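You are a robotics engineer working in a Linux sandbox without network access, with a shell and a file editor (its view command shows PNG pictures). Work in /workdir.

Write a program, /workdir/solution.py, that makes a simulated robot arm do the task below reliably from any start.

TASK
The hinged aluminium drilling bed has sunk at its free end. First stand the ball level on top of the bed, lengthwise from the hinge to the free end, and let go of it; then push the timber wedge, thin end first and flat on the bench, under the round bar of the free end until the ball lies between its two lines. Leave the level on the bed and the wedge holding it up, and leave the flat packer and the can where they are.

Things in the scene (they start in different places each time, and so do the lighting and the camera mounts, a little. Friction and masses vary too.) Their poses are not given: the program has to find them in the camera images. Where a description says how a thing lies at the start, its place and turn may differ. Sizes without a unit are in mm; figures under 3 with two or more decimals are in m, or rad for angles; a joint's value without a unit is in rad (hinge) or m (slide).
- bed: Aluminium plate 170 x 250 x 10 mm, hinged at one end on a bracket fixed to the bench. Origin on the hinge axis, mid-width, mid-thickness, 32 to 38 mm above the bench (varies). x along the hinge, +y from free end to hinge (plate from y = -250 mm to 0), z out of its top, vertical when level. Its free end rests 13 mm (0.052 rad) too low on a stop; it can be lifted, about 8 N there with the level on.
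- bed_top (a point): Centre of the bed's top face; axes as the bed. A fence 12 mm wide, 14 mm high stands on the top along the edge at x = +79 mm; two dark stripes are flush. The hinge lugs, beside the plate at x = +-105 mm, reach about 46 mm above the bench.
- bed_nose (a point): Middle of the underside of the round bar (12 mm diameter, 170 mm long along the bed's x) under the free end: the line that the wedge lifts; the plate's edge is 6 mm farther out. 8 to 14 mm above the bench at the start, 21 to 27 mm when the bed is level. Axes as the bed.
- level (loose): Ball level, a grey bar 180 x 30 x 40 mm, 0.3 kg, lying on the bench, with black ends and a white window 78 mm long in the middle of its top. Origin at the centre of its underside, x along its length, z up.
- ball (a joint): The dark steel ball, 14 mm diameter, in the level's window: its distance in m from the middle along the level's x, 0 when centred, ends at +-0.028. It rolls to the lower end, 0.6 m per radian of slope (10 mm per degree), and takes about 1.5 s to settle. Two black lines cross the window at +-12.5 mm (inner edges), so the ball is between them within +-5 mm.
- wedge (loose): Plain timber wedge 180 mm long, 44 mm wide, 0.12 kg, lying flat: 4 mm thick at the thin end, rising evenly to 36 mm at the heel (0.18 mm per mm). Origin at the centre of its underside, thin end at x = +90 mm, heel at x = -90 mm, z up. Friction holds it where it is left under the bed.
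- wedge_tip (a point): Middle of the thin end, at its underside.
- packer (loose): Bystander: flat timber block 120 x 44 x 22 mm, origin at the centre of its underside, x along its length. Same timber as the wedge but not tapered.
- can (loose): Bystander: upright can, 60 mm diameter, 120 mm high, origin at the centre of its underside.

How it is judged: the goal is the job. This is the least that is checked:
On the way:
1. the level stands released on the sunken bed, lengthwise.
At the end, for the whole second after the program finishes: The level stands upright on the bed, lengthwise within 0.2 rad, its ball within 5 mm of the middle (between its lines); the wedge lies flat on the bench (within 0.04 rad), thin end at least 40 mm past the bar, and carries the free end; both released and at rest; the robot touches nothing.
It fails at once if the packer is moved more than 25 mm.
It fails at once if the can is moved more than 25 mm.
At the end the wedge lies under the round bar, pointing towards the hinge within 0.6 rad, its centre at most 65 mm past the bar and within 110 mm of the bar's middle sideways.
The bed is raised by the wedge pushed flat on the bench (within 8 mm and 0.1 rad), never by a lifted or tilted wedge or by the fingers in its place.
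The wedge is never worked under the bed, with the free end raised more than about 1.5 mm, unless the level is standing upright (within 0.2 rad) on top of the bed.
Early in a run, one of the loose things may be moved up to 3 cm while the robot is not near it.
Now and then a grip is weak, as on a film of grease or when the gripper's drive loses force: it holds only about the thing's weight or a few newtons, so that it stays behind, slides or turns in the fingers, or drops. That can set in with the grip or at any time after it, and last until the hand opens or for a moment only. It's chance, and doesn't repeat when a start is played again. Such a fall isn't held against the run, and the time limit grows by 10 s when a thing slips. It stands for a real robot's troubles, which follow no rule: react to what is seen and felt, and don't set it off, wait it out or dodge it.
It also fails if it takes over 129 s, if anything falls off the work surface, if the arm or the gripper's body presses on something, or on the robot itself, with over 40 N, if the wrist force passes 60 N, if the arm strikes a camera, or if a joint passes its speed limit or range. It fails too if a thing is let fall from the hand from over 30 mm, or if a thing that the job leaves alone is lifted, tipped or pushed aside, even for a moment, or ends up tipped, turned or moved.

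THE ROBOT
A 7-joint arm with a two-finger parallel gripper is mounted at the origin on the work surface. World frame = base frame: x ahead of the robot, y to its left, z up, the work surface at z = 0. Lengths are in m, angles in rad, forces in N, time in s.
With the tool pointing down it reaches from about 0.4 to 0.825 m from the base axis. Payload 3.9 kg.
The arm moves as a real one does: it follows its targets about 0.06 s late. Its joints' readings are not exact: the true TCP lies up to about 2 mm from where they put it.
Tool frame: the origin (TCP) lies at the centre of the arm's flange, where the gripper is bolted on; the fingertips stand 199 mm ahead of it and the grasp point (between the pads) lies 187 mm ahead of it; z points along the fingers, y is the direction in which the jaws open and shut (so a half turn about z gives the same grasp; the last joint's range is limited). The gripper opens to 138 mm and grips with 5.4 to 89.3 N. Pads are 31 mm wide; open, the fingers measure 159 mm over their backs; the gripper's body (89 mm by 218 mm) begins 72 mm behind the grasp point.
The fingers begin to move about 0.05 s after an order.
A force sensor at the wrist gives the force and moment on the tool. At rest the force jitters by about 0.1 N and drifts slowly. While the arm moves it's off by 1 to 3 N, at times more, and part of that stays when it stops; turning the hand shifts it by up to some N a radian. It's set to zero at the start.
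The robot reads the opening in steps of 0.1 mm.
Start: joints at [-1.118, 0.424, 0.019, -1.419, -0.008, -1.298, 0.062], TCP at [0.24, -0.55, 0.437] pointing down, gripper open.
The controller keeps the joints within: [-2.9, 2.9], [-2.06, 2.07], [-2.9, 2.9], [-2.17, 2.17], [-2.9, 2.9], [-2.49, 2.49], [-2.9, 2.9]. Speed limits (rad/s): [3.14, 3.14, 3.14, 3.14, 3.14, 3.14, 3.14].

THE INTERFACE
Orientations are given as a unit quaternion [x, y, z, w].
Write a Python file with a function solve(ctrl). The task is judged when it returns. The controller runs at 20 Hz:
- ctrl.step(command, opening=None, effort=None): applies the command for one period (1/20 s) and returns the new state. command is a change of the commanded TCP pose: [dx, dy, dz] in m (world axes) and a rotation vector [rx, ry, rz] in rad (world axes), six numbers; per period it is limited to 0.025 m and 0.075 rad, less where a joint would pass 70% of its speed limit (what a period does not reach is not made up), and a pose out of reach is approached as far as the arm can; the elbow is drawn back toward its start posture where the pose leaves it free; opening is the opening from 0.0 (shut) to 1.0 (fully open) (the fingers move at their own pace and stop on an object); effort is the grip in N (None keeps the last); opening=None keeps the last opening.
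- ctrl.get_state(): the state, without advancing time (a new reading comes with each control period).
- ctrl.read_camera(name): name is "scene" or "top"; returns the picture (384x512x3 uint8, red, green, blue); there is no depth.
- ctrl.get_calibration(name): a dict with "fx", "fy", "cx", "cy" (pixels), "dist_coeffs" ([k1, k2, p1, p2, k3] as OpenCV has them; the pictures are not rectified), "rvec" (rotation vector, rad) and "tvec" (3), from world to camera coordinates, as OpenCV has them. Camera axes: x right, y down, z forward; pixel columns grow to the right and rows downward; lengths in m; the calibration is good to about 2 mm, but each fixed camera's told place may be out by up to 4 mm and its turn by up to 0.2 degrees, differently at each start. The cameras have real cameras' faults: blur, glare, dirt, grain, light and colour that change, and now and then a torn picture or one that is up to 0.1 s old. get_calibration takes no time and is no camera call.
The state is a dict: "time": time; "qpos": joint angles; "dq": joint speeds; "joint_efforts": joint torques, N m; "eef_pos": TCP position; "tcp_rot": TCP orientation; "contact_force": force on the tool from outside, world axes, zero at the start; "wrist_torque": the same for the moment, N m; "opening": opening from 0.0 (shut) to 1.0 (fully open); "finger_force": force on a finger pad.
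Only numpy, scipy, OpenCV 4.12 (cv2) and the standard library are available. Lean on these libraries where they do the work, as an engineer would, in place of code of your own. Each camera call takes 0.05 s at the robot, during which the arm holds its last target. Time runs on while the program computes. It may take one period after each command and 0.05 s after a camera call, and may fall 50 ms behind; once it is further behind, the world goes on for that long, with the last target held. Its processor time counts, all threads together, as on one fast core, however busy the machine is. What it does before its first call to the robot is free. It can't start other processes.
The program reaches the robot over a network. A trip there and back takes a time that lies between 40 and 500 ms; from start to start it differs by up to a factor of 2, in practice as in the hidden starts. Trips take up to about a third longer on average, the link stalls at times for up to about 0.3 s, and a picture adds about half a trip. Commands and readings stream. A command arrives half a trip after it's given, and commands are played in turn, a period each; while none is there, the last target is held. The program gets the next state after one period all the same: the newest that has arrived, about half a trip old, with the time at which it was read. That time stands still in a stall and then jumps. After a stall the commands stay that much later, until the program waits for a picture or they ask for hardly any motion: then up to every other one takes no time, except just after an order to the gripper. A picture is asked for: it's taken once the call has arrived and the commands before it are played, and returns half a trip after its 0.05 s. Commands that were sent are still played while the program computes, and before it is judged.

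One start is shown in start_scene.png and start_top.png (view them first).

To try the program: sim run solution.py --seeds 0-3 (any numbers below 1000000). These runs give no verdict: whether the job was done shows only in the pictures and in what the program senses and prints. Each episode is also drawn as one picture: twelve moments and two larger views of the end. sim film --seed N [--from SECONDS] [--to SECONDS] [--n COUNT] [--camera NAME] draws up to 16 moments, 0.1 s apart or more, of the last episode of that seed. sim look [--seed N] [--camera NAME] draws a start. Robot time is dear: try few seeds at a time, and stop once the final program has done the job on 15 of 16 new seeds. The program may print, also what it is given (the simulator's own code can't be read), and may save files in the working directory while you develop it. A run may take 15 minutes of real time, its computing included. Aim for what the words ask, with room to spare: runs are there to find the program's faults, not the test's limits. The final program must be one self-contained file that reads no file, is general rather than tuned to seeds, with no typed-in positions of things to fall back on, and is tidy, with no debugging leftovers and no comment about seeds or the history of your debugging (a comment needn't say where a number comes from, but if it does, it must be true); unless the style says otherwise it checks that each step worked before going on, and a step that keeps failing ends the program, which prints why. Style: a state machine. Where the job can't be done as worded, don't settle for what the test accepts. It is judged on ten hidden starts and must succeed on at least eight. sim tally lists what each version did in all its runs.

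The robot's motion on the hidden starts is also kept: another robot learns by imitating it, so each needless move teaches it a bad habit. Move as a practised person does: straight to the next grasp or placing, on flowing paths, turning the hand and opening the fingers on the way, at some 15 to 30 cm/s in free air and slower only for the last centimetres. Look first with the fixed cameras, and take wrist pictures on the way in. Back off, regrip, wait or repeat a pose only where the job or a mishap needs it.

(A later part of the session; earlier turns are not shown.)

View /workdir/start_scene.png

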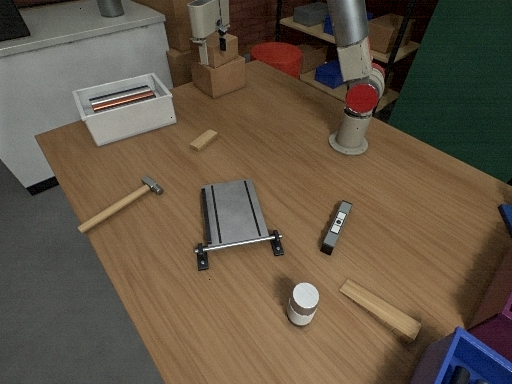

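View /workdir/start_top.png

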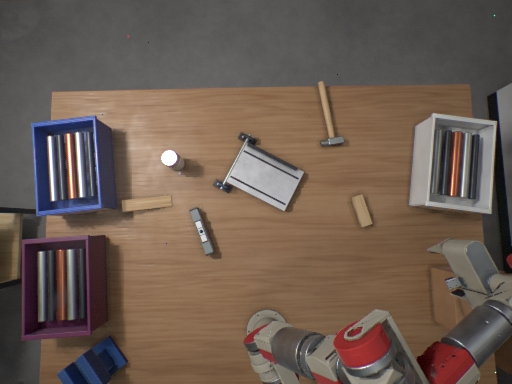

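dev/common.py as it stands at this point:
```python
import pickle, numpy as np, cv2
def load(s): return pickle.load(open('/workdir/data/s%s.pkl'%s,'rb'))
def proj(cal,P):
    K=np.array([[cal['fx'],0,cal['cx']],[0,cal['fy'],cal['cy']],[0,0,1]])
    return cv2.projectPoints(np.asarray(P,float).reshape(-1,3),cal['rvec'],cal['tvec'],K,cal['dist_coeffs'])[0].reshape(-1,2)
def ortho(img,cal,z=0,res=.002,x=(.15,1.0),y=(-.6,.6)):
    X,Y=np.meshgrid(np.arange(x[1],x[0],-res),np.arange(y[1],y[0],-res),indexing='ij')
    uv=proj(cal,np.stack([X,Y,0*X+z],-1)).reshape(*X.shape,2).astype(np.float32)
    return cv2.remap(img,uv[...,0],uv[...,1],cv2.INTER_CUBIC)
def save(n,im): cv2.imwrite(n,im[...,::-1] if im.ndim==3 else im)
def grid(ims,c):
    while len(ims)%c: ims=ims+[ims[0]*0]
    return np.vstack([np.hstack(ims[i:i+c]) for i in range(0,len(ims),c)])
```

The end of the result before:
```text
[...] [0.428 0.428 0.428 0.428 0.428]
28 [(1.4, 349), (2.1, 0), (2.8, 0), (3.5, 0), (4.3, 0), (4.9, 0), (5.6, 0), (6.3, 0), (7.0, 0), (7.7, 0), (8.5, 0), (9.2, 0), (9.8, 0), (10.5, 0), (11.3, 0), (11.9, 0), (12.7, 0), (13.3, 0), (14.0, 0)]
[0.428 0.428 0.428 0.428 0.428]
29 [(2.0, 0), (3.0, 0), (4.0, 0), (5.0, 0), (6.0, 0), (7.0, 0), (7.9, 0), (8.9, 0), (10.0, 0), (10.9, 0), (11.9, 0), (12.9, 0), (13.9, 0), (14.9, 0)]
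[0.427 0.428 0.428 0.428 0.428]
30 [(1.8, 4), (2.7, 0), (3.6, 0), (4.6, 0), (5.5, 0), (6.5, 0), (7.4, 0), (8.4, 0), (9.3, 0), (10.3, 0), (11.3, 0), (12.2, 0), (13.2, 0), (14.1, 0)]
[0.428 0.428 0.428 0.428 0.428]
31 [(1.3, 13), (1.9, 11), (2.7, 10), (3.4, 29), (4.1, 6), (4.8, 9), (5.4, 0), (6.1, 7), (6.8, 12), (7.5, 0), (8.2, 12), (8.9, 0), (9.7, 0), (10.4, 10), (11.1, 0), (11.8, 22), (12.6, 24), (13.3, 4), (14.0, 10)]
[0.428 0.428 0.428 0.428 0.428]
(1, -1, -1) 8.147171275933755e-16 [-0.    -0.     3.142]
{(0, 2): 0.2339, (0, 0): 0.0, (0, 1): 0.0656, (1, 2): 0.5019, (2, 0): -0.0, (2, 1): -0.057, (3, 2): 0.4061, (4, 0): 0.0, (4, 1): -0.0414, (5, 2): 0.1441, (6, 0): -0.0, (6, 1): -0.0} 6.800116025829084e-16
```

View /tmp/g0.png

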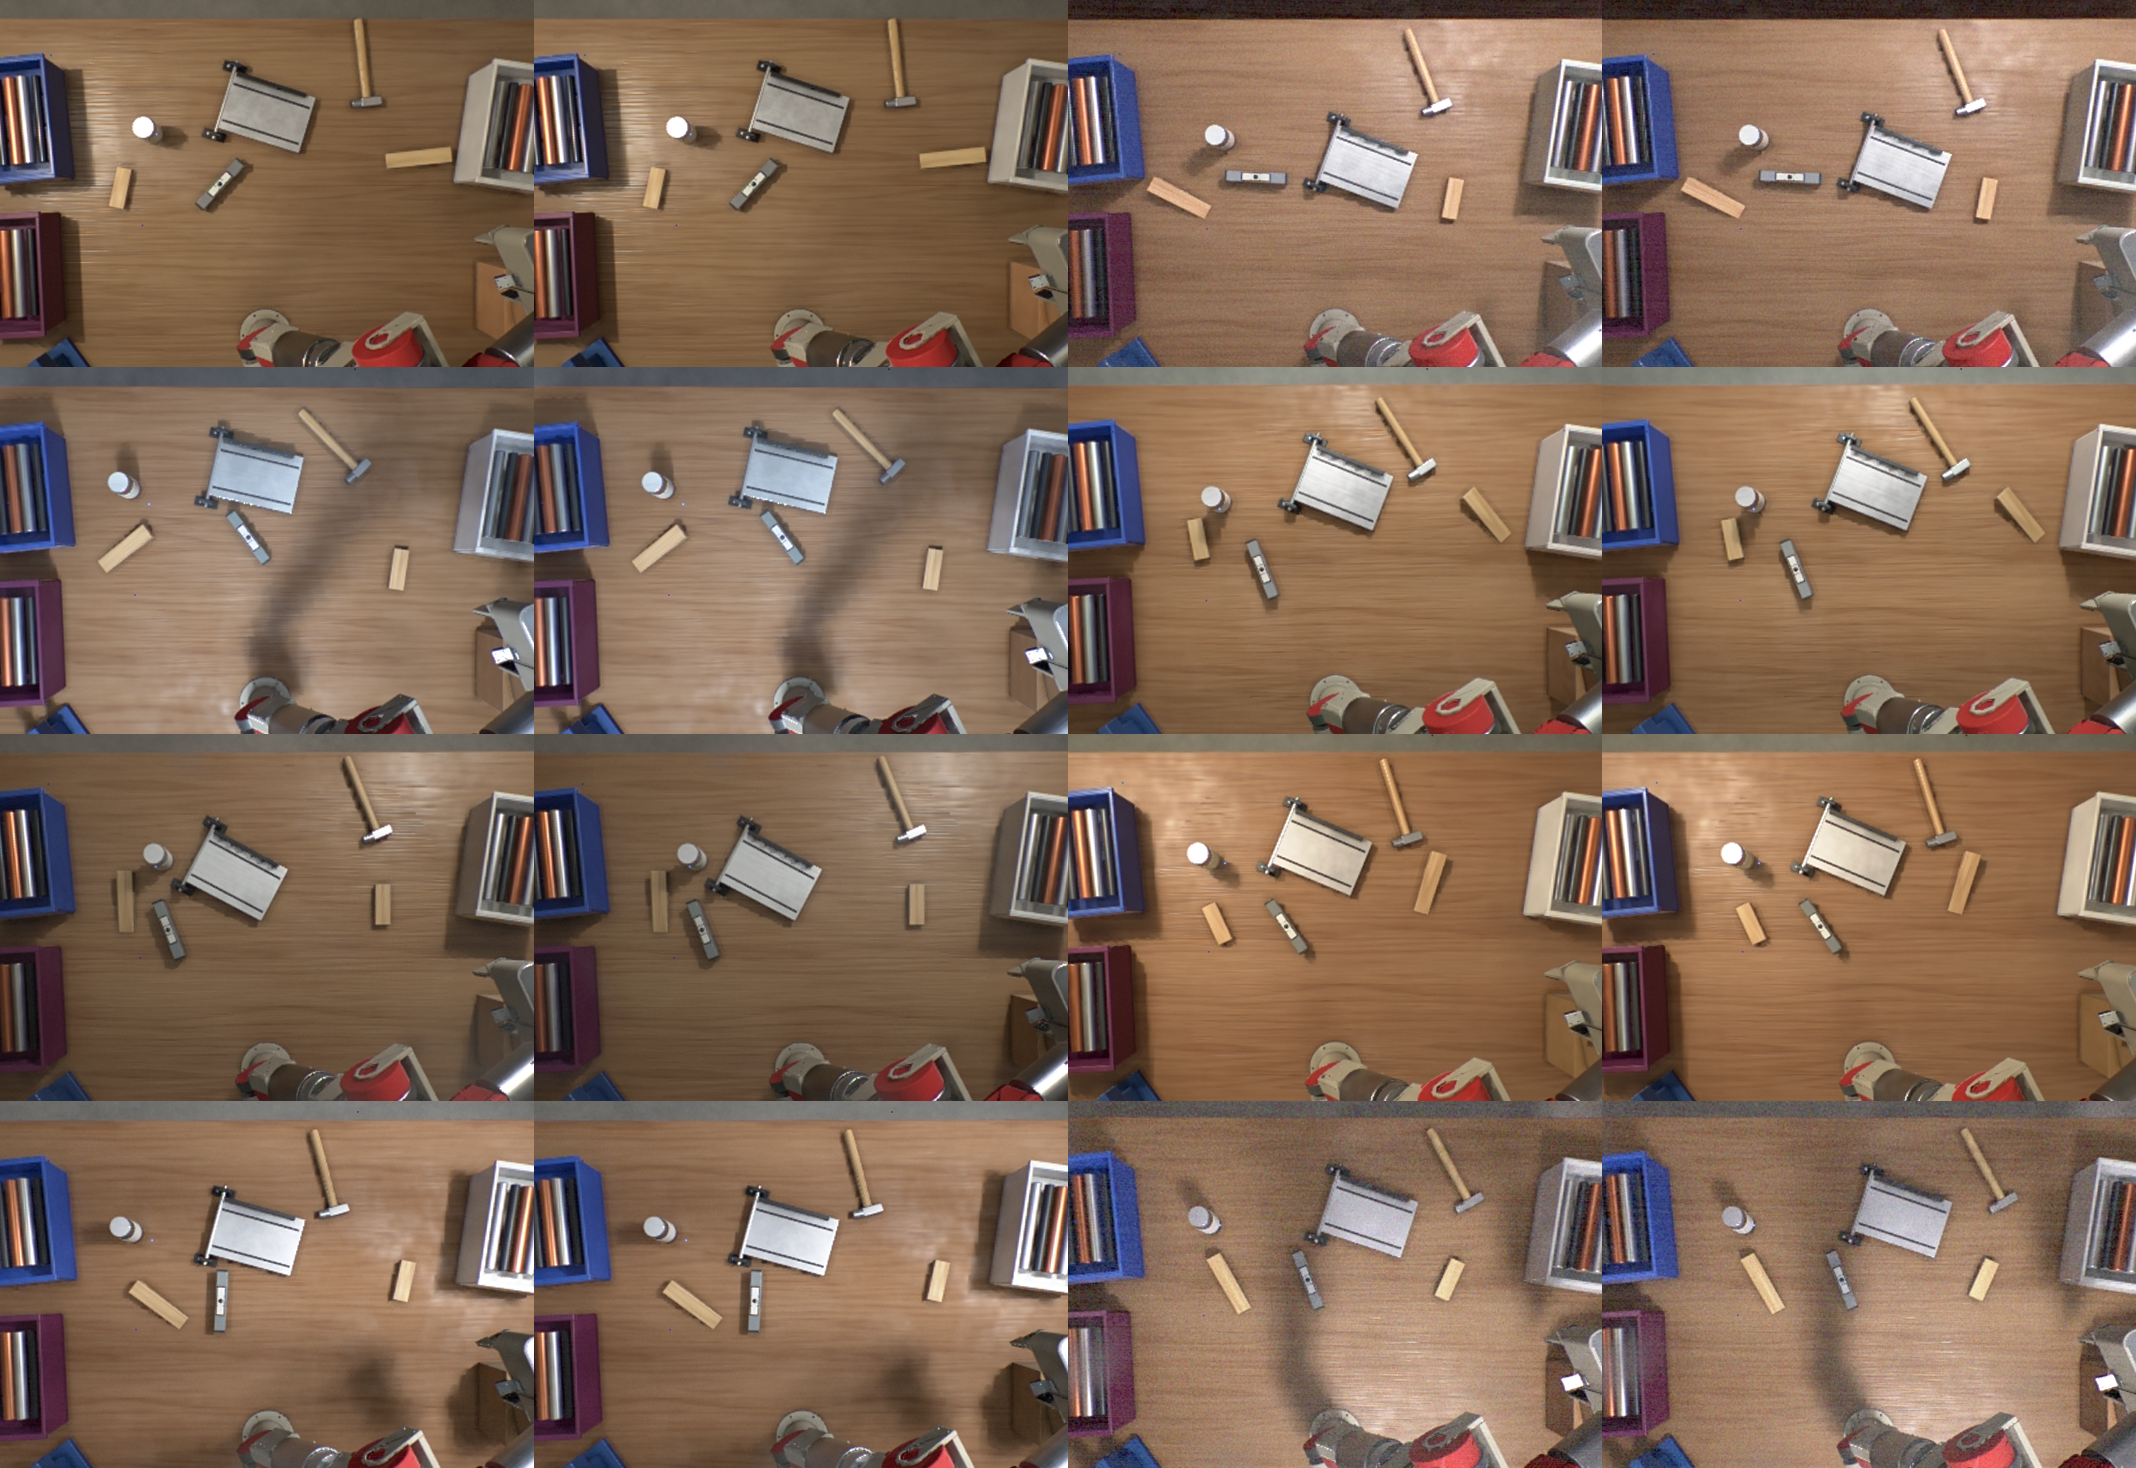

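```bash
cd /workdir/dev; cat > p1_vision.py <<'E'
"""Level a hinged drilling bed with a ball level and a timber wedge.

The two fixed cameras locate everything by fitting edge models, a small planner picks grasps and
paths that keep clear of the bystanders, and a state machine (class Job) does the work.
Lengths are in m, angles in rad; a planar pose is (x, y, yaw) on the bench.
"""
import itertools
from dataclasses import dataclass, replace

import cv2
import numpy as np
from scipy.ndimage import gaussian_filter1d, maximum_filter1d
from scipy.optimize import least_squares
from scipy.spatial.transform import Rotation
from scipy.special import ndtr

cv2.setNumThreads(1)

# The bed's frame here: origin under the middle of the plate, x towards the hinge.
BED_LENGTH, BED_WIDTH = 0.250, 0.170
BED_SAG = 0.052
BED_TOP_AT_HINGE = 0.040
BAR_X = -0.119
LEVEL_LENGTH, LEVEL_WIDTH, LEVEL_HEIGHT = 0.180, 0.030, 0.040
WEDGE_LENGTH, WEDGE_WIDTH, WEDGE_TIP, WEDGE_HEEL = 0.180, 0.044, 0.004, 0.036
WEDGE_SLOPE = (WEDGE_HEEL - WEDGE_TIP) / WEDGE_LENGTH
BALL_PER_RAD, BALL_END = 0.6, 0.028
BALL_PER_PUSH = BALL_PER_RAD * WEDGE_SLOPE / (BED_LENGTH / 2 - BAR_X)
CAN_RADIUS, CAN_HEIGHT = 0.030, 0.120


def wrap(angle):
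    return (angle + np.pi) % (2 * np.pi) - np.pi


def heading(yaw):
    return np.stack([np.cos(yaw), np.sin(yaw)], -1)


def to_world(pose, points):
    """Points (..., 2 or 3) in the frame of a planar pose, in world coordinates."""
    points = np.array(points, float)
    c, s = np.cos(pose[2]), np.sin(pose[2])
    points[..., :2] = points[..., :2] @ np.array([[c, s], [-s, c]]) + pose[:2]
    return points


def to_local(pose, points):
    points = np.array(points, float)
    c, s = np.cos(pose[2]), np.sin(pose[2])
    points[..., :2] = (points[..., :2] - pose[:2]) @ np.array([[c, -s], [s, c]])
    return points


def compose(pose, x=0.0, y=0.0, yaw=0.0):
    return np.r_[to_world(pose, [x, y]), pose[2] + yaw]


def bed_top(x, sag=BED_SAG):
    """Height of the plate's top at x in the bed's frame."""
    return BED_TOP_AT_HINGE - sag * (BED_LENGTH / 2 - x)


# ---------------------------------------------------------------- pictures

class Camera:
    def __init__(self, name, calibration):
        c = calibration
        self.name = name
        self.matrix = np.array([[c["fx"], 0, c["cx"]], [0, c["fy"], c["cy"]], [0, 0, 1.0]])
        self.distortion = np.asarray(c["dist_coeffs"], float)
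        self.rvec, self.tvec = np.asarray(c["rvec"], float), np.asarray(c["tvec"], float)
        self.rotation = cv2.Rodrigues(self.rvec)[0]
        self.position = -self.rotation.T @ self.tvec

    def project(self, points):
        points = np.ascontiguousarray(points, float)
        pixels = cv2.projectPoints(points.reshape(-1, 3), self.rvec, self.tvec, self.matrix, self.distortion)[0]
        return pixels.reshape(points.shape[:-1] + (2,))

    def depth(self, points):
        return np.asarray(points) @ self.rotation[2] + self.tvec[2]

    def rectify(self, image, origin, along, across, size):
        """The picture resampled on a plane: pixel (column, row) shows origin + column * along + row * across."""
        plane = self.rotation @ np.column_stack([along, across, origin])
        plane[:, 2] += self.tvec
        maps = cv2.initUndistortRectifyMap(self.matrix, self.distortion, np.linalg.inv(plane), np.eye(3), size,
                                           cv2.CV_32FC1)
        return cv2.remap(image, *maps, cv2.INTER_LINEAR, borderMode=cv2.BORDER_REPLICATE)

    def correct(self, seen_at, true_at):
        """Shift the principal point so that what was seen at one place is seen at the other."""
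        self.matrix[:2, 2] += self.project(seen_at) - self.project(true_at)


class View:
    """One picture as brightness and warmth (red against blue), with their gradients."""

    def __init__(self, camera, picture):
        self.camera = camera
        self.grey = picture.astype(np.float32) @ np.float32([0.3, 0.55, 0.15])
        log = np.log(picture.astype(np.float32) + 20)
        self.features = cv2.GaussianBlur(cv2.merge([np.log(self.grey + 20), log[..., 0] - log[..., 2]]), (0, 0), 0.6)
        self.gradient = cv2.merge([cv2.Scharr(self.features, -1, *d, scale=1 / 32) for d in ((1, 0), (0, 1))])
        self.hidden = np.zeros(picture.shape[:2], np.uint8)

    def hide(self, capsules):
        """Mask what lies behind the capsules (start, end, radius)."""
        for start, end, radius in capsules:
            centres = np.linspace(start, end, 2 + int(2.5 * np.linalg.norm(end - start) / radius))
            depths = self.camera.depth(centres)
            offsets = np.linalg.norm(centres - self.camera.position, axis=1)
            for pixel, depth, offset in zip(self.camera.project(centres), depths, offsets):
                if depth > 0.55 * offset:
                    size = self.camera.matrix[0, 0] * radius / depth
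                    cv2.circle(self.hidden, tuple(int(v) for v in pixel.round()), int(size + 1), 1, -1)
        return self


# ---------------------------------------------------------------- edge models

@dataclass
class Edge:
    """Seen from above, the face lies left of start -> end. Polarity +1: that face is the brighter side."""
    start: np.ndarray
    end: np.ndarray
    polarity: int = 0
    weight: float = 1.0


def outline(corners, polarity=0, weight=1.0):
    return [Edge(a, b, polarity, weight) for a, b in zip(corners, np.roll(corners, -1, 0))]


def rectangle(x0, x1, y0, y1, height):
    return np.array([[x, y, height(x)] for x, y in ((x0, y0), (x1, y0), (x1, y1), (x0, y1))])


@dataclass
class Model:
    """An upright prism given by its top and foot corners, plus marks that are seen from every side."""
    top: np.ndarray
    foot: np.ndarray
    polarity: int = 0
    marks: tuple = ()

    def edges(self, eye):
        """The edges seen from the point eye, given in the model's frame."""
        edges = outline(self.top, self.polarity) + list(self.marks)
        sides = np.roll(self.foot, -1, 0) - self.foot
        normals = np.cross(sides, [0, 0, 1]) / np.linalg.norm(sides, axis=1)[:, None]
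        sight = eye - self.foot
        facing = np.sum(normals * sight, 1) / np.linalg.norm(sight, axis=1)
        rise = self.top[:, 2] - self.foot[:, 2]
        breadth = np.clip(facing * (rise + np.roll(rise, -1)) / 2 / 0.008, 0, 1)
        for i, edge in enumerate(outline(self.foot)):
            if breadth[i] > 0.4:
                edges.append(replace(edge, weight=0.6 * breadth[i]))
            if (facing[i] > 0) != (facing[i - 1] > 0) and rise[i] > 0.015:
                edges.append(Edge(self.foot[i], self.top[i], 0, 0.6))
        return edges


def block_model(length, width, top, foot=lambda x: 0.0, polarity=0, marks=()):
    extent = (-length / 2, length / 2, -width / 2, width / 2)
    return Model(rectangle(*extent, top), rectangle(*extent, foot), polarity, marks)


def level_model(foot=lambda x: 0.0):
    def top(x):
        return foot(x) + LEVEL_HEIGHT
    window = outline(rectangle(-0.039, 0.039, -0.011, 0.011, top), 1)
    return block_model(LEVEL_LENGTH, LEVEL_WIDTH, top, foot, marks=window)


def bed_model():
    plate = rectangle(-BED_LENGTH / 2, BED_LENGTH / 2, -BED_WIDTH / 2, BED_WIDTH / 2, bed_top)
    marks = []
    for y in (-STRIPE_Y, STRIPE_Y):
        marks += outline(rectangle(-0.110, 0.110, y - 0.004, y + 0.004, bed_top), -1, 0.5)[::2]
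        y = np.copysign(0.105, y)
        marks += outline(rectangle(0.125 - LUG_L, 0.125 + LUG_L, y - LUG_W, y + LUG_W, lambda x: 0.006), -1)
    edges = outline(plate)
    return Outline([edges[2], replace(edges[3], weight=1.5)] + marks)


@dataclass
class Outline:
    """A model whose edges do not depend on the viewpoint."""
    fixed: list

    def edges(self, eye):
        return self.fixed


def can_model():
    ring = CAN_RADIUS * heading(np.arange(10) * np.pi / 5) * 1.03
    return Model(np.c_[ring, np.full(10, CAN_HEIGHT)], np.c_[ring, np.zeros(10)])


STRIPE_Y, LUG_L, LUG_W = 0.052, 0.035, 0.015
BED = bed_model()
LEVEL = level_model()
WEDGE = block_model(WEDGE_LENGTH, WEDGE_WIDTH, lambda x: (WEDGE_TIP + WEDGE_HEEL) / 2 - WEDGE_SLOPE * x, polarity=1)
PACKER = block_model(0.120, 0.044, lambda x: 0.022, polarity=1)
CAN = can_model()
HAMMER = block_model(0.032, 0.096, lambda x: 0.030, marks=outline(rectangle(0.02, 0.245, -0.013, 0.013, lambda x: 0.02), 1)[:3])


class EdgeMatch:
    """Scores small changes of a model's pose by the picture's gradients across its edges."""
    PIECE, SAMPLES = 0.036, 5
    CONTRAST = 0.05
    HIDDEN_SCORE = 0.3

    def __init__(self, view, model, pose):
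        self.view = view
        camera = view.camera
        pieces, polarity, weight = [], [], []
        for edge in model.edges(to_local(pose, camera.position)):
            length = np.linalg.norm(edge.end - edge.start)
            count = max(1, round(length / self.PIECE))
            inset = min(0.003 / length, 0.15)
            points = edge.start + np.linspace(inset, 1 - inset, count * self.SAMPLES)[:, None] * (edge.end - edge.start)
            pieces += np.split(points, count)
            polarity += [edge.polarity] * count
            weight += [edge.weight * (length / count) ** 0.5] * count
        nudges = np.r_[np.zeros((1, 3)), np.eye(3) * 1e-3]
        pixels = camera.project([to_world(pose + nudge, pieces) for nudge in nudges])
        self.pixels = pixels[0].astype(np.float32).ravel()
        self.jacobian = ((pixels[1:] - pixels[0]) / 1e-3).astype(np.float32).reshape(3, -1)
        along = pixels[0, :, -1] - pixels[0, :, 0]
        self.inward = (along[:, ::-1] * [1, -1] / np.linalg.norm(along, axis=1)[:, None]).astype(np.float32)
        self.polarity = np.float32(polarity)
        self.weight = np.float32(weight) / np.sum(weight)

    def sample(self, image, changes, interpolation):
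        where = (self.pixels + np.float32(changes) @ self.jacobian).reshape(len(changes), -1, 2)
        values = cv2.remap(image, where, None, interpolation).astype(np.float32, copy=False)
        values = cv2.resize(values, (len(self.weight), len(changes)), interpolation=cv2.INTER_AREA)
        return values

    def score(self, changes):
        g = self.sample(self.view.gradient, changes, cv2.INTER_LINEAR)
        bright, warm = (g[..., k] * self.inward[:, 0] + g[..., k + 2] * self.inward[:, 1] for k in (0, 1))
        strength = np.hypot(np.where(bright * self.polarity < 0, 0.3 * bright, bright), warm * (self.polarity >= 0))
        score = strength / (strength + self.CONTRAST)
        hidden = self.sample(self.view.hidden, changes, cv2.INTER_NEAREST)
        return (score + hidden * (self.HIDDEN_SCORE - score)) @ self.weight

    def visible_share(self):
        return 1 - float(self.sample(self.view.hidden, np.zeros((1, 3)), cv2.INTER_NEAREST)[0] @ self.weight)


@dataclass
class Fit:
    pose: np.ndarray
    score: float
    visible: float


def fit_model(views, model, pose, reach=0.009, turn=0.07):
    """Coarse-to-fine search about a planar pose, in all the views at once."""
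    pose = np.array(pose, float)
    span, step = np.array([reach, reach, turn]), np.array([0.003, 0.003, 0.035])
    for level in range(3):
        if level < 2:
            matches = [EdgeMatch(view, model, pose) for view in views]
            origin = pose
        axes = [s * np.arange(-n, n + 1) for s, n in zip(step, np.round(span / step))]
        changes = np.stack(np.meshgrid(*axes), -1).reshape(-1, 3) + (pose - origin)
        scores = np.mean([match.score(changes) for match in matches], 0)
        pose = origin + changes[scores.argmax()]
        span, step = np.minimum(step, span), step / 3
    visible = np.mean([match.visible_share() for match in matches])
    score = (scores.max() - (1 - visible) * EdgeMatch.HIDDEN_SCORE) / max(visible, 0.2)
    return Fit(pose, float(score), float(visible))


# ---------------------------------------------------------------- coarse search in the top view

class Patches:
    """Means over rectangles, for every position of a frame laid on the bench at one yaw."""
    CELL, MARGIN = 0.005, 56

    def __init__(self, image):
        self.channels = cv2.split(image)
        self.filtered = {}

    def mean(self, channel, x, y, length, width):
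        size = tuple(2 * int(v / self.CELL / 2) + 1 for v in (length, width))
        if (channel, size) not in self.filtered:
            self.filtered[channel, size] = cv2.blur(self.channels[channel], size)
        image = self.filtered[channel, size]
        row, column = self.MARGIN + round(y / self.CELL), self.MARGIN + round(x / self.CELL)
        rows, columns = (n - 2 * self.MARGIN for n in image.shape)
        return image[row:row + rows, column:column + columns]

    def bright(self, *rectangle):
        return self.mean(0, *rectangle)

    def grey(self, *rectangle):
        return self.mean(1, *rectangle)

    def rim(self, channel, length, width, gap=0.008):
        """Inside minus outside along the four sides of a centred rectangle; the long sides in halves."""
        steps = []
        for sign in (1, -1):
            for x in (-length / 4, length / 4):
                strips = [self.mean(channel, x, sign * (width / 2 + d), 0.4 * length, 0.01) for d in (-gap, gap)]
                steps.append(strips[0] - strips[1])
            strips = [self.mean(channel, sign * (length / 2 + d), 0, 0.01, 0.75 * width) for d in (-1.6 * gap, 1.6 * gap)]
            steps.append(strips[0] - strips[1])
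        return steps


def agreement(contrasts, scale):
    """Near 1 if every contrast is well above the scale; one strong contrast cannot stand in for the rest."""
    return sum(c / (np.abs(c) + scale) for c in contrasts) / len(contrasts)


def bed_cue(p):
    return agreement(p.rim(1, BED_LENGTH, BED_WIDTH, 0.012), 0.3)


def level_cue(p):
    window = [p.bright(x, 0, 0.02, 0.015) - p.bright(np.copysign(0.06, x), 0, 0.035, 0.015) for x in (-0.025, 0.025)]
    flanks = [p.grey(x, 0, 0.07, 0.015) - p.grey(x, y, 0.07, 0.01) for x in (-0.045, 0.045) for y in (-0.03, 0.03)]
    return (agreement(window, 0.1) + agreement(flanks, 0.2)) / 2


def timber_cue(length):
    def cue(p):
        return agreement(p.rim(0, length, WEDGE_WIDTH), 0.06) - np.maximum(p.grey(0, 0, length - 0.02, 0.03) - 0.55, 0)
    return cue


def hammer_cue(sign):
    def cue(p):
        head = [p.grey(0, y, 0.02, 0.035) - p.grey(x, y, 0.01, 0.035) for x in (-0.03, 0.03) for y in (-0.025, 0.025)]
        handle = [p.bright(sign * x, 0, 0.09, 0.015) - p.bright(sign * x, y, 0.09, 0.01)
                  for x in (0.07, 0.18) for y in (-0.025, 0.025)]
        wooden = np.maximum(p.grey(sign * 0.12, 0, 0.18, 0.015) - 0.55, 0)
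        return (agreement(head, 0.2) + agreement(handle, 0.06)) / 2 - wooden
    return cue


def wall_cue(sign):
    def cue(p):
        steps = [p.grey(x, sign * 0.01, 0.05, 0.005) - p.grey(x, -sign * 0.01, 0.05, 0.005) for x in (-0.06, 0, 0.06)]
        return agreement([np.minimum.reduce(steps + [p.grey(0, sign * 0.03, 0.17, 0.04) - 0.2])], 0.2)
    return cue


class Survey:
    """Candidate poses for every kind of thing, over the part of the bench that the arm works on."""
    X_RANGE, Y_RANGE = (0.16, 0.90), (-0.63, 0.63)
    HEIGHT = 0.025
    CUES = {"bed": [(bed_cue, 0)], "level": [(level_cue, 0)],
            "wedge": [(timber_cue(WEDGE_LENGTH), 0)], "packer": [(timber_cue(0.120), 0)],
            "hammer": [(hammer_cue(1), 0), (hammer_cue(-1), np.pi)],
            "wall": [(wall_cue(1), 0), (wall_cue(-1), np.pi)]}

    def __init__(self, view, kinds):
        cell, margin = Patches.CELL, Patches.MARGIN
        features = view.features.copy()
        corners = np.array(list(itertools.product(self.X_RANGE, self.Y_RANGE)))
        bench = view.camera.rectify(features, [*corners[0], 0], [0.01, 0, 0], [0, 0.01, 0],
                                    tuple(int(v / 0.01) for v in corners[3] - corners[0]))
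        features[..., 1] = np.clip(1 - features[..., 1] / max(np.median(bench[..., 1]), 0.1), -0.5, 1.2)
        self.peaks = {kind: [] for kind in kinds}
        for yaw in np.arange(24) * np.pi / 24:
            frame = np.array([0, 0, yaw])
            low, high = (f(to_local(frame, corners), 0) for f in (np.min, np.max))
            size = tuple(int(v / cell) + 2 * margin for v in high - low)
            patches = Patches(view.camera.rectify(
                features, to_world(frame, [*(low - margin * cell), self.HEIGHT]),
                to_world(frame, [cell, 0, 0]), to_world(frame, [0, cell, 0]), size))
            for kind in kinds:
                for cue, flip in self.CUES[kind]:
                    score = cue(patches)
                    rows, columns = np.nonzero((score > 0.3) & (score == cv2.dilate(score, np.ones((9, 9)))))
                    xy = to_world(frame, low + np.c_[columns, rows] * cell)
                    inside = np.all((xy > corners[0]) & (xy < corners[3]), 1)
                    self.peaks[kind] += [(s, np.r_[p, yaw + flip]) for s, p in zip(score[rows, columns][inside], xy[inside])]

    def candidates(self, kind, count, accept=lambda pose: True, apart=0.04):
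        poses = []
        for score, pose in sorted(self.peaks[kind], key=lambda peak: -peak[0]):
            if len(poses) < count and accept(pose) and all(np.hypot(*(pose - p)[:2]) > apart for p in poses):
                poses.append(pose)
        return poses
E
cat > t1.py <<'E'
from common import *
from p1_vision import *
import time,sys
np.set_printoptions(precision=3,suppress=True,linewidth=200)
ims=[]
for s in range(32):
    d=load(s); cams=[Camera(n,d['cal'][n]) for n in('top','scene')]
    t=time.process_time()
    V=[View(c,d['img'][c.name][0]) for c in cams]
    sv=Survey(V[0],Survey.CUES); t=time.process_time()-t
    out=[]
    im=cv2.resize(d['img']['top'][0],None,fx=1.5,fy=1.5)
    for k,(L,W,col) in dict(bed=(.25,.17,(255,0,0)),level=(.18,.03,(0,255,0)),wedge=(.18,.044,(0,0,255)),packer=(.12,.044,(0,255,255)),hammer=(.032,.1,(255,0,255)),wall=(.17,.002,(255,255,0))).items():
        c=sv.candidates(k,3 if k!='wall' else 20)
        sc=[max(s_ for s_,p in sv.peaks[k] if p is q) for q in c]
        out.append(k+' '+str(np.array(sc[:8]).round(2)))
        for q in c[:1 if k!='wall' else 20]:
            cv2.polylines(im,[(cams[0].project(to_world(q,rectangle(-L/2,L/2,-W/2,W/2,lambda x:.025)))*1.5).astype(np.int32)],True,col)
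    print(s,'%.2f'%t,*out); ims.append(im[110:450,60:720])
save('/tmp/g0.png',grid(ims[:16],3));save('/tmp/g1.png',grid(ims[16:],3))
E
python3 t1.py
```

View /tmp/g0.png

```text
0 1.18 bed [0.68 0.44 0.43] level [0.76 0.74 0.7 ] wedge [0.8  0.71 0.63] packer [0.86 0.74 0.73] hammer [0.84 0.59 0.58] wall [0.82 0.81 0.8  0.8  0.79 0.78 0.78 0.78]
1 1.18 bed [0.76 0.48 0.45] level [0.81 0.73 0.73] wedge [0.86 0.7  0.69] packer [0.87 0.8  0.77] hammer [0.86 0.58 0.56] wall [0.83 0.83 0.83 0.83 0.83 0.83 0.82 0.79]
2 0.90 bed [0.74 0.46 0.43] level [0.81 0.76 0.74] wedge [0.87 0.82 0.73] packer [0.89 0.83 0.8 ] hammer [0.84 0.73 0.65] wall [0.82 0.81 0.81 0.81 0.8  0.8  0.8  0.79]
3 0.81 bed [0.75 0.41 0.41] level [0.8  0.78 0.75] wedge [0.88 0.72 0.7 ] packer [0.88 0.85 0.79] hammer [0.84 0.68 0.64] wall [0.83 0.83 0.82 0.81 0.81 0.81 0.79 0.79]
4 1.13 bed [0.72 0.45 0.42] level [0.81 0.76 0.74] wedge [0.8  0.68 0.63] packer [0.82 0.76 0.72] hammer [0.82 0.66 0.62] wall [0.83 0.83 0.83 0.83 0.79 0.78 0.78 0.78]
5 1.29 bed [0.72 0.54 0.48] level [0.78 0.73 0.7 ] wedge [0.86 0.65 0.63] packer [0.77 0.77 0.73] hammer [0.86 0.59 0.59] wall [0.83 0.83 0.83 0.83 0.82 0.82 0.8  0.8 ]
6 0.87 bed [0.75 0.49 0.48] level [0.8  0.79 0.75] wedge [0.88 0.77 0.75] packer [0.87 0.83 0.81] hammer [0.85 0.65 0.62] wall [0.83 0.83 0.83 0.83 0.81 0.81 0.81 0.81]
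7 1.15 bed [0.71 0.47 0.4 ] level [0.81 0.77 0.72] wedge [0.85 0.73 0.73] packer [0.86 0.8  0.78] hammer [0.83 0.62 0.59] wall [0.83 0.83 0.83 0.83 0.8  0.8  0.8  0.79]
8 1.12 bed [0.73 0.47 0.45] level [0.83 0.75 0.74] wedge [0.85 0.81 0.67] packer [0.88 0.75 0.72] hammer [0.83 0.66 0.58] wall [0.83 0.83 0.83 0.81 0.81 0.81 0.8  0.8 ]
9 0.84 bed [0.74 0.47 0.46] level [0.7  0.69 0.68] wedge [0.63 0.58 0.56] packer [0.81 0.6  0.6 ] hammer [0.81 0.55 0.54] wall [0.83 0.83 0.81 0.8  0.8  0.79 0.79 0.79]
10 1.07 bed [0.74 0.47 0.46] level [0.8  0.77 0.73] wedge [0.82 0.72 0.67] packer [0.87 0.75 0.74] hammer [0.86 0.72 0.67] wall [0.83 0.83 0.83 0.82 0.82 0.82 0.82 0.82]
11 0.73 bed [0.72 0.47 0.47] level [0.75 0.67 0.63] wedge [0.62 0.54 0.5 ] packer [0.79 0.63 0.56] hammer [0.8  0.54 0.51] wall [0.83 0.83 0.83 0.83 0.82 0.8  0.8  0.8 ]
12 1.15 bed [0.73 0.46 0.42] level [0.81 0.74 0.74] wedge [0.78 0.65 0.64] packer [0.74 0.69 0.68] hammer [0.62 0.61 0.6 ] wall [0.83 0.83 0.83 0.83 0.8  0.8  0.8  0.8 ]
13 1.12 bed [0.72 0.47 0.45] level [0.74 0.73 0.7 ] wedge [0.79 0.63 0.63] packer [0.85 0.74 0.69] hammer [0.84 0.53 0.52] wall [0.81 0.81 0.8  0.8  0.78 0.78 0.77 0.76]
14 0.89 bed [0.74 0.46 0.45] level [0.81 0.78 0.76] wedge [0.87 0.7  0.66] packer [0.85 0.82 0.81] hammer [0.81 0.67 0.63] wall [0.83 0.83 0.83 0.82 0.82 0.82 0.82 0.81]
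15 1.14 bed [0.7  0.44 0.44] level [0.82 0.75 0.75] wedge [0.84 0.73 0.66] packer [0.81 0.76 0.76] hammer [0.67 0.6  0.58] wall [0.83 0.83 0.83 0.79 0.79 0.79 0.79 0.78]
16 1.06 bed [0.74 0.48 0.46] level [0.81 0.77 0.75] wedge [0.87 0.78 0.73] packer [0.84 0.82 0.78] hammer [0.81 0.71 0.61] wall [0.83 0.83 0.83 0.81 0.79 0.79 0.79 0.79]
17 1.08 bed [0.76 0.44 0.43] level [0.77 0.75 0.74] wedge [0.82 0.7  0.68] packer [0.83 0.79 0.75] hammer [0.84 0.62 0.53] wall [0.83 0.83 0.83 0.83 0.83 0.83 0.82 0.82]
18 1.06 bed [0.74 0.45 0.44] level [0.74 0.71 0.69] wedge [0.69 0.6  0.59] packer [0.78 0.67 0.62] hammer [0.81 0.57 0.52] wall [0.83 0.83 0.83 0.83 0.81 0.81 0.81 0.81]
19 1.16 bed [0.72 0.45 0.45] level [0.82 0.73 0.72] wedge [0.81 0.76 0.72] packer [0.85 0.76 0.75] hammer [0.83 0.74 0.61] wall [0.83 0.83 0.83 0.83 0.81 0.81 0.81 0.81]
20 1.16 bed [0.75 0.5  0.45] level [0.82 0.76 0.76] wedge [0.79 0.75 0.72] packer [0.85 0.74 0.71] hammer [0.83 0.61 0.57] wall [0.83 0.83 0.83 0.83 0.83 0.83 0.83 0.83]
21 1.05 bed [0.7  0.47 0.4 ] level [0.8  0.75 0.72] wedge [0.83 0.69 0.66] packer [0.83 0.76 0.74] hammer [0.81 0.67 0.54] wall [0.83 0.83 0.83 0.83 0.79 0.79 0.78 0.78]
22 1.05 bed [0.75 0.44 0.43] level [0.76 0.72 0.72] wedge [0.86 0.79 0.78] packer [0.88 0.81 0.79] hammer [0.86 0.71 0.59] wall [0.83 0.83 0.82 0.82 0.82 0.82 0.82 0.78]
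23 1.08 bed [0.69 0.48 0.41] level [0.81 0.74 0.74] wedge [0.79 0.77 0.71] packer [0.88 0.72 0.71] hammer [0.7  0.65 0.57] wall [0.83 0.83 0.83 0.81 0.79 0.79 0.78 0.78]
24 1.34 bed [0.7  0.44 0.4 ] level [0.81 0.71 0.7 ] wedge [0.89 0.77 0.73] packer [0.84 0.82 0.82] hammer [0.83 0.64 0.62] wall [0.79 0.79 0.79 0.79 0.76 0.76 0.76 0.76]
25 1.18 bed [0.74 0.48 0.45] level [0.78 0.74 0.74] wedge [0.87 0.75 0.72] packer [0.87 0.82 0.8 ] hammer [0.8  0.55 0.53] wall [0.83 0.83 0.83 0.83 0.81 0.81 0.81 0.81]
26 1.02 bed [0.71 0.51 0.49] level [0.81 0.74 0.74] wedge [0.86 0.69 0.64] packer [0.87 0.8  0.63] hammer [0.84 0.56 0.53] wall [0.83 0.83 0.83 0.83 0.83 0.83 0.82 0.82]
27 1.04 bed [0.73 0.47 0.41] level [0.79 0.76 0.74] wedge [0.81 0.79 0.67] packer [0.87 0.75 0.74] hammer [0.82 0.56 0.55] wall [0.83 0.83 0.83 0.8  0.8  0.8  0.8  0.79]
28 1.10 bed [0.72 0.47 0.45] level [0.79 0.76 0.73] wedge [0.79 0.71 0.71] packer [0.86 0.8  0.74] hammer [0.79 0.62 0.58] wall [0.83 0.83 0.83 0.82 0.8  0.8  0.8  0.8 ]
29 1.04 bed [0.68 0.4  0.36] level [0.8  0.74 0.69] wedge [0.86 0.69 0.67] packer [0.86 0.8  0.76] hammer [0.82 0.62 0.57] wall [0.83 0.82 0.82 0.76 0.75 0.73 0.72 0.72]
30 1.07 bed [0.76 0.47 0.45] level [0.82 0.78 0.78] wedge [0.88 0.73 0.7 ] packer [0.87 0.82 0.77] hammer [0.83 0.67 0.58] wall [0.83 0.83 0.83 0.83 0.82 0.82 0.82 0.81]
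31 1.05 bed [0.73 0.46 0.43] level [0.77 0.75 0.73] wedge [0.87 0.65 0.65] packer [0.88 0.79 0.77] hammer [0.85 0.57 0.55] wall [0.83 0.83 0.83 0.83 0.82 0.81 0.81 0.81]
```

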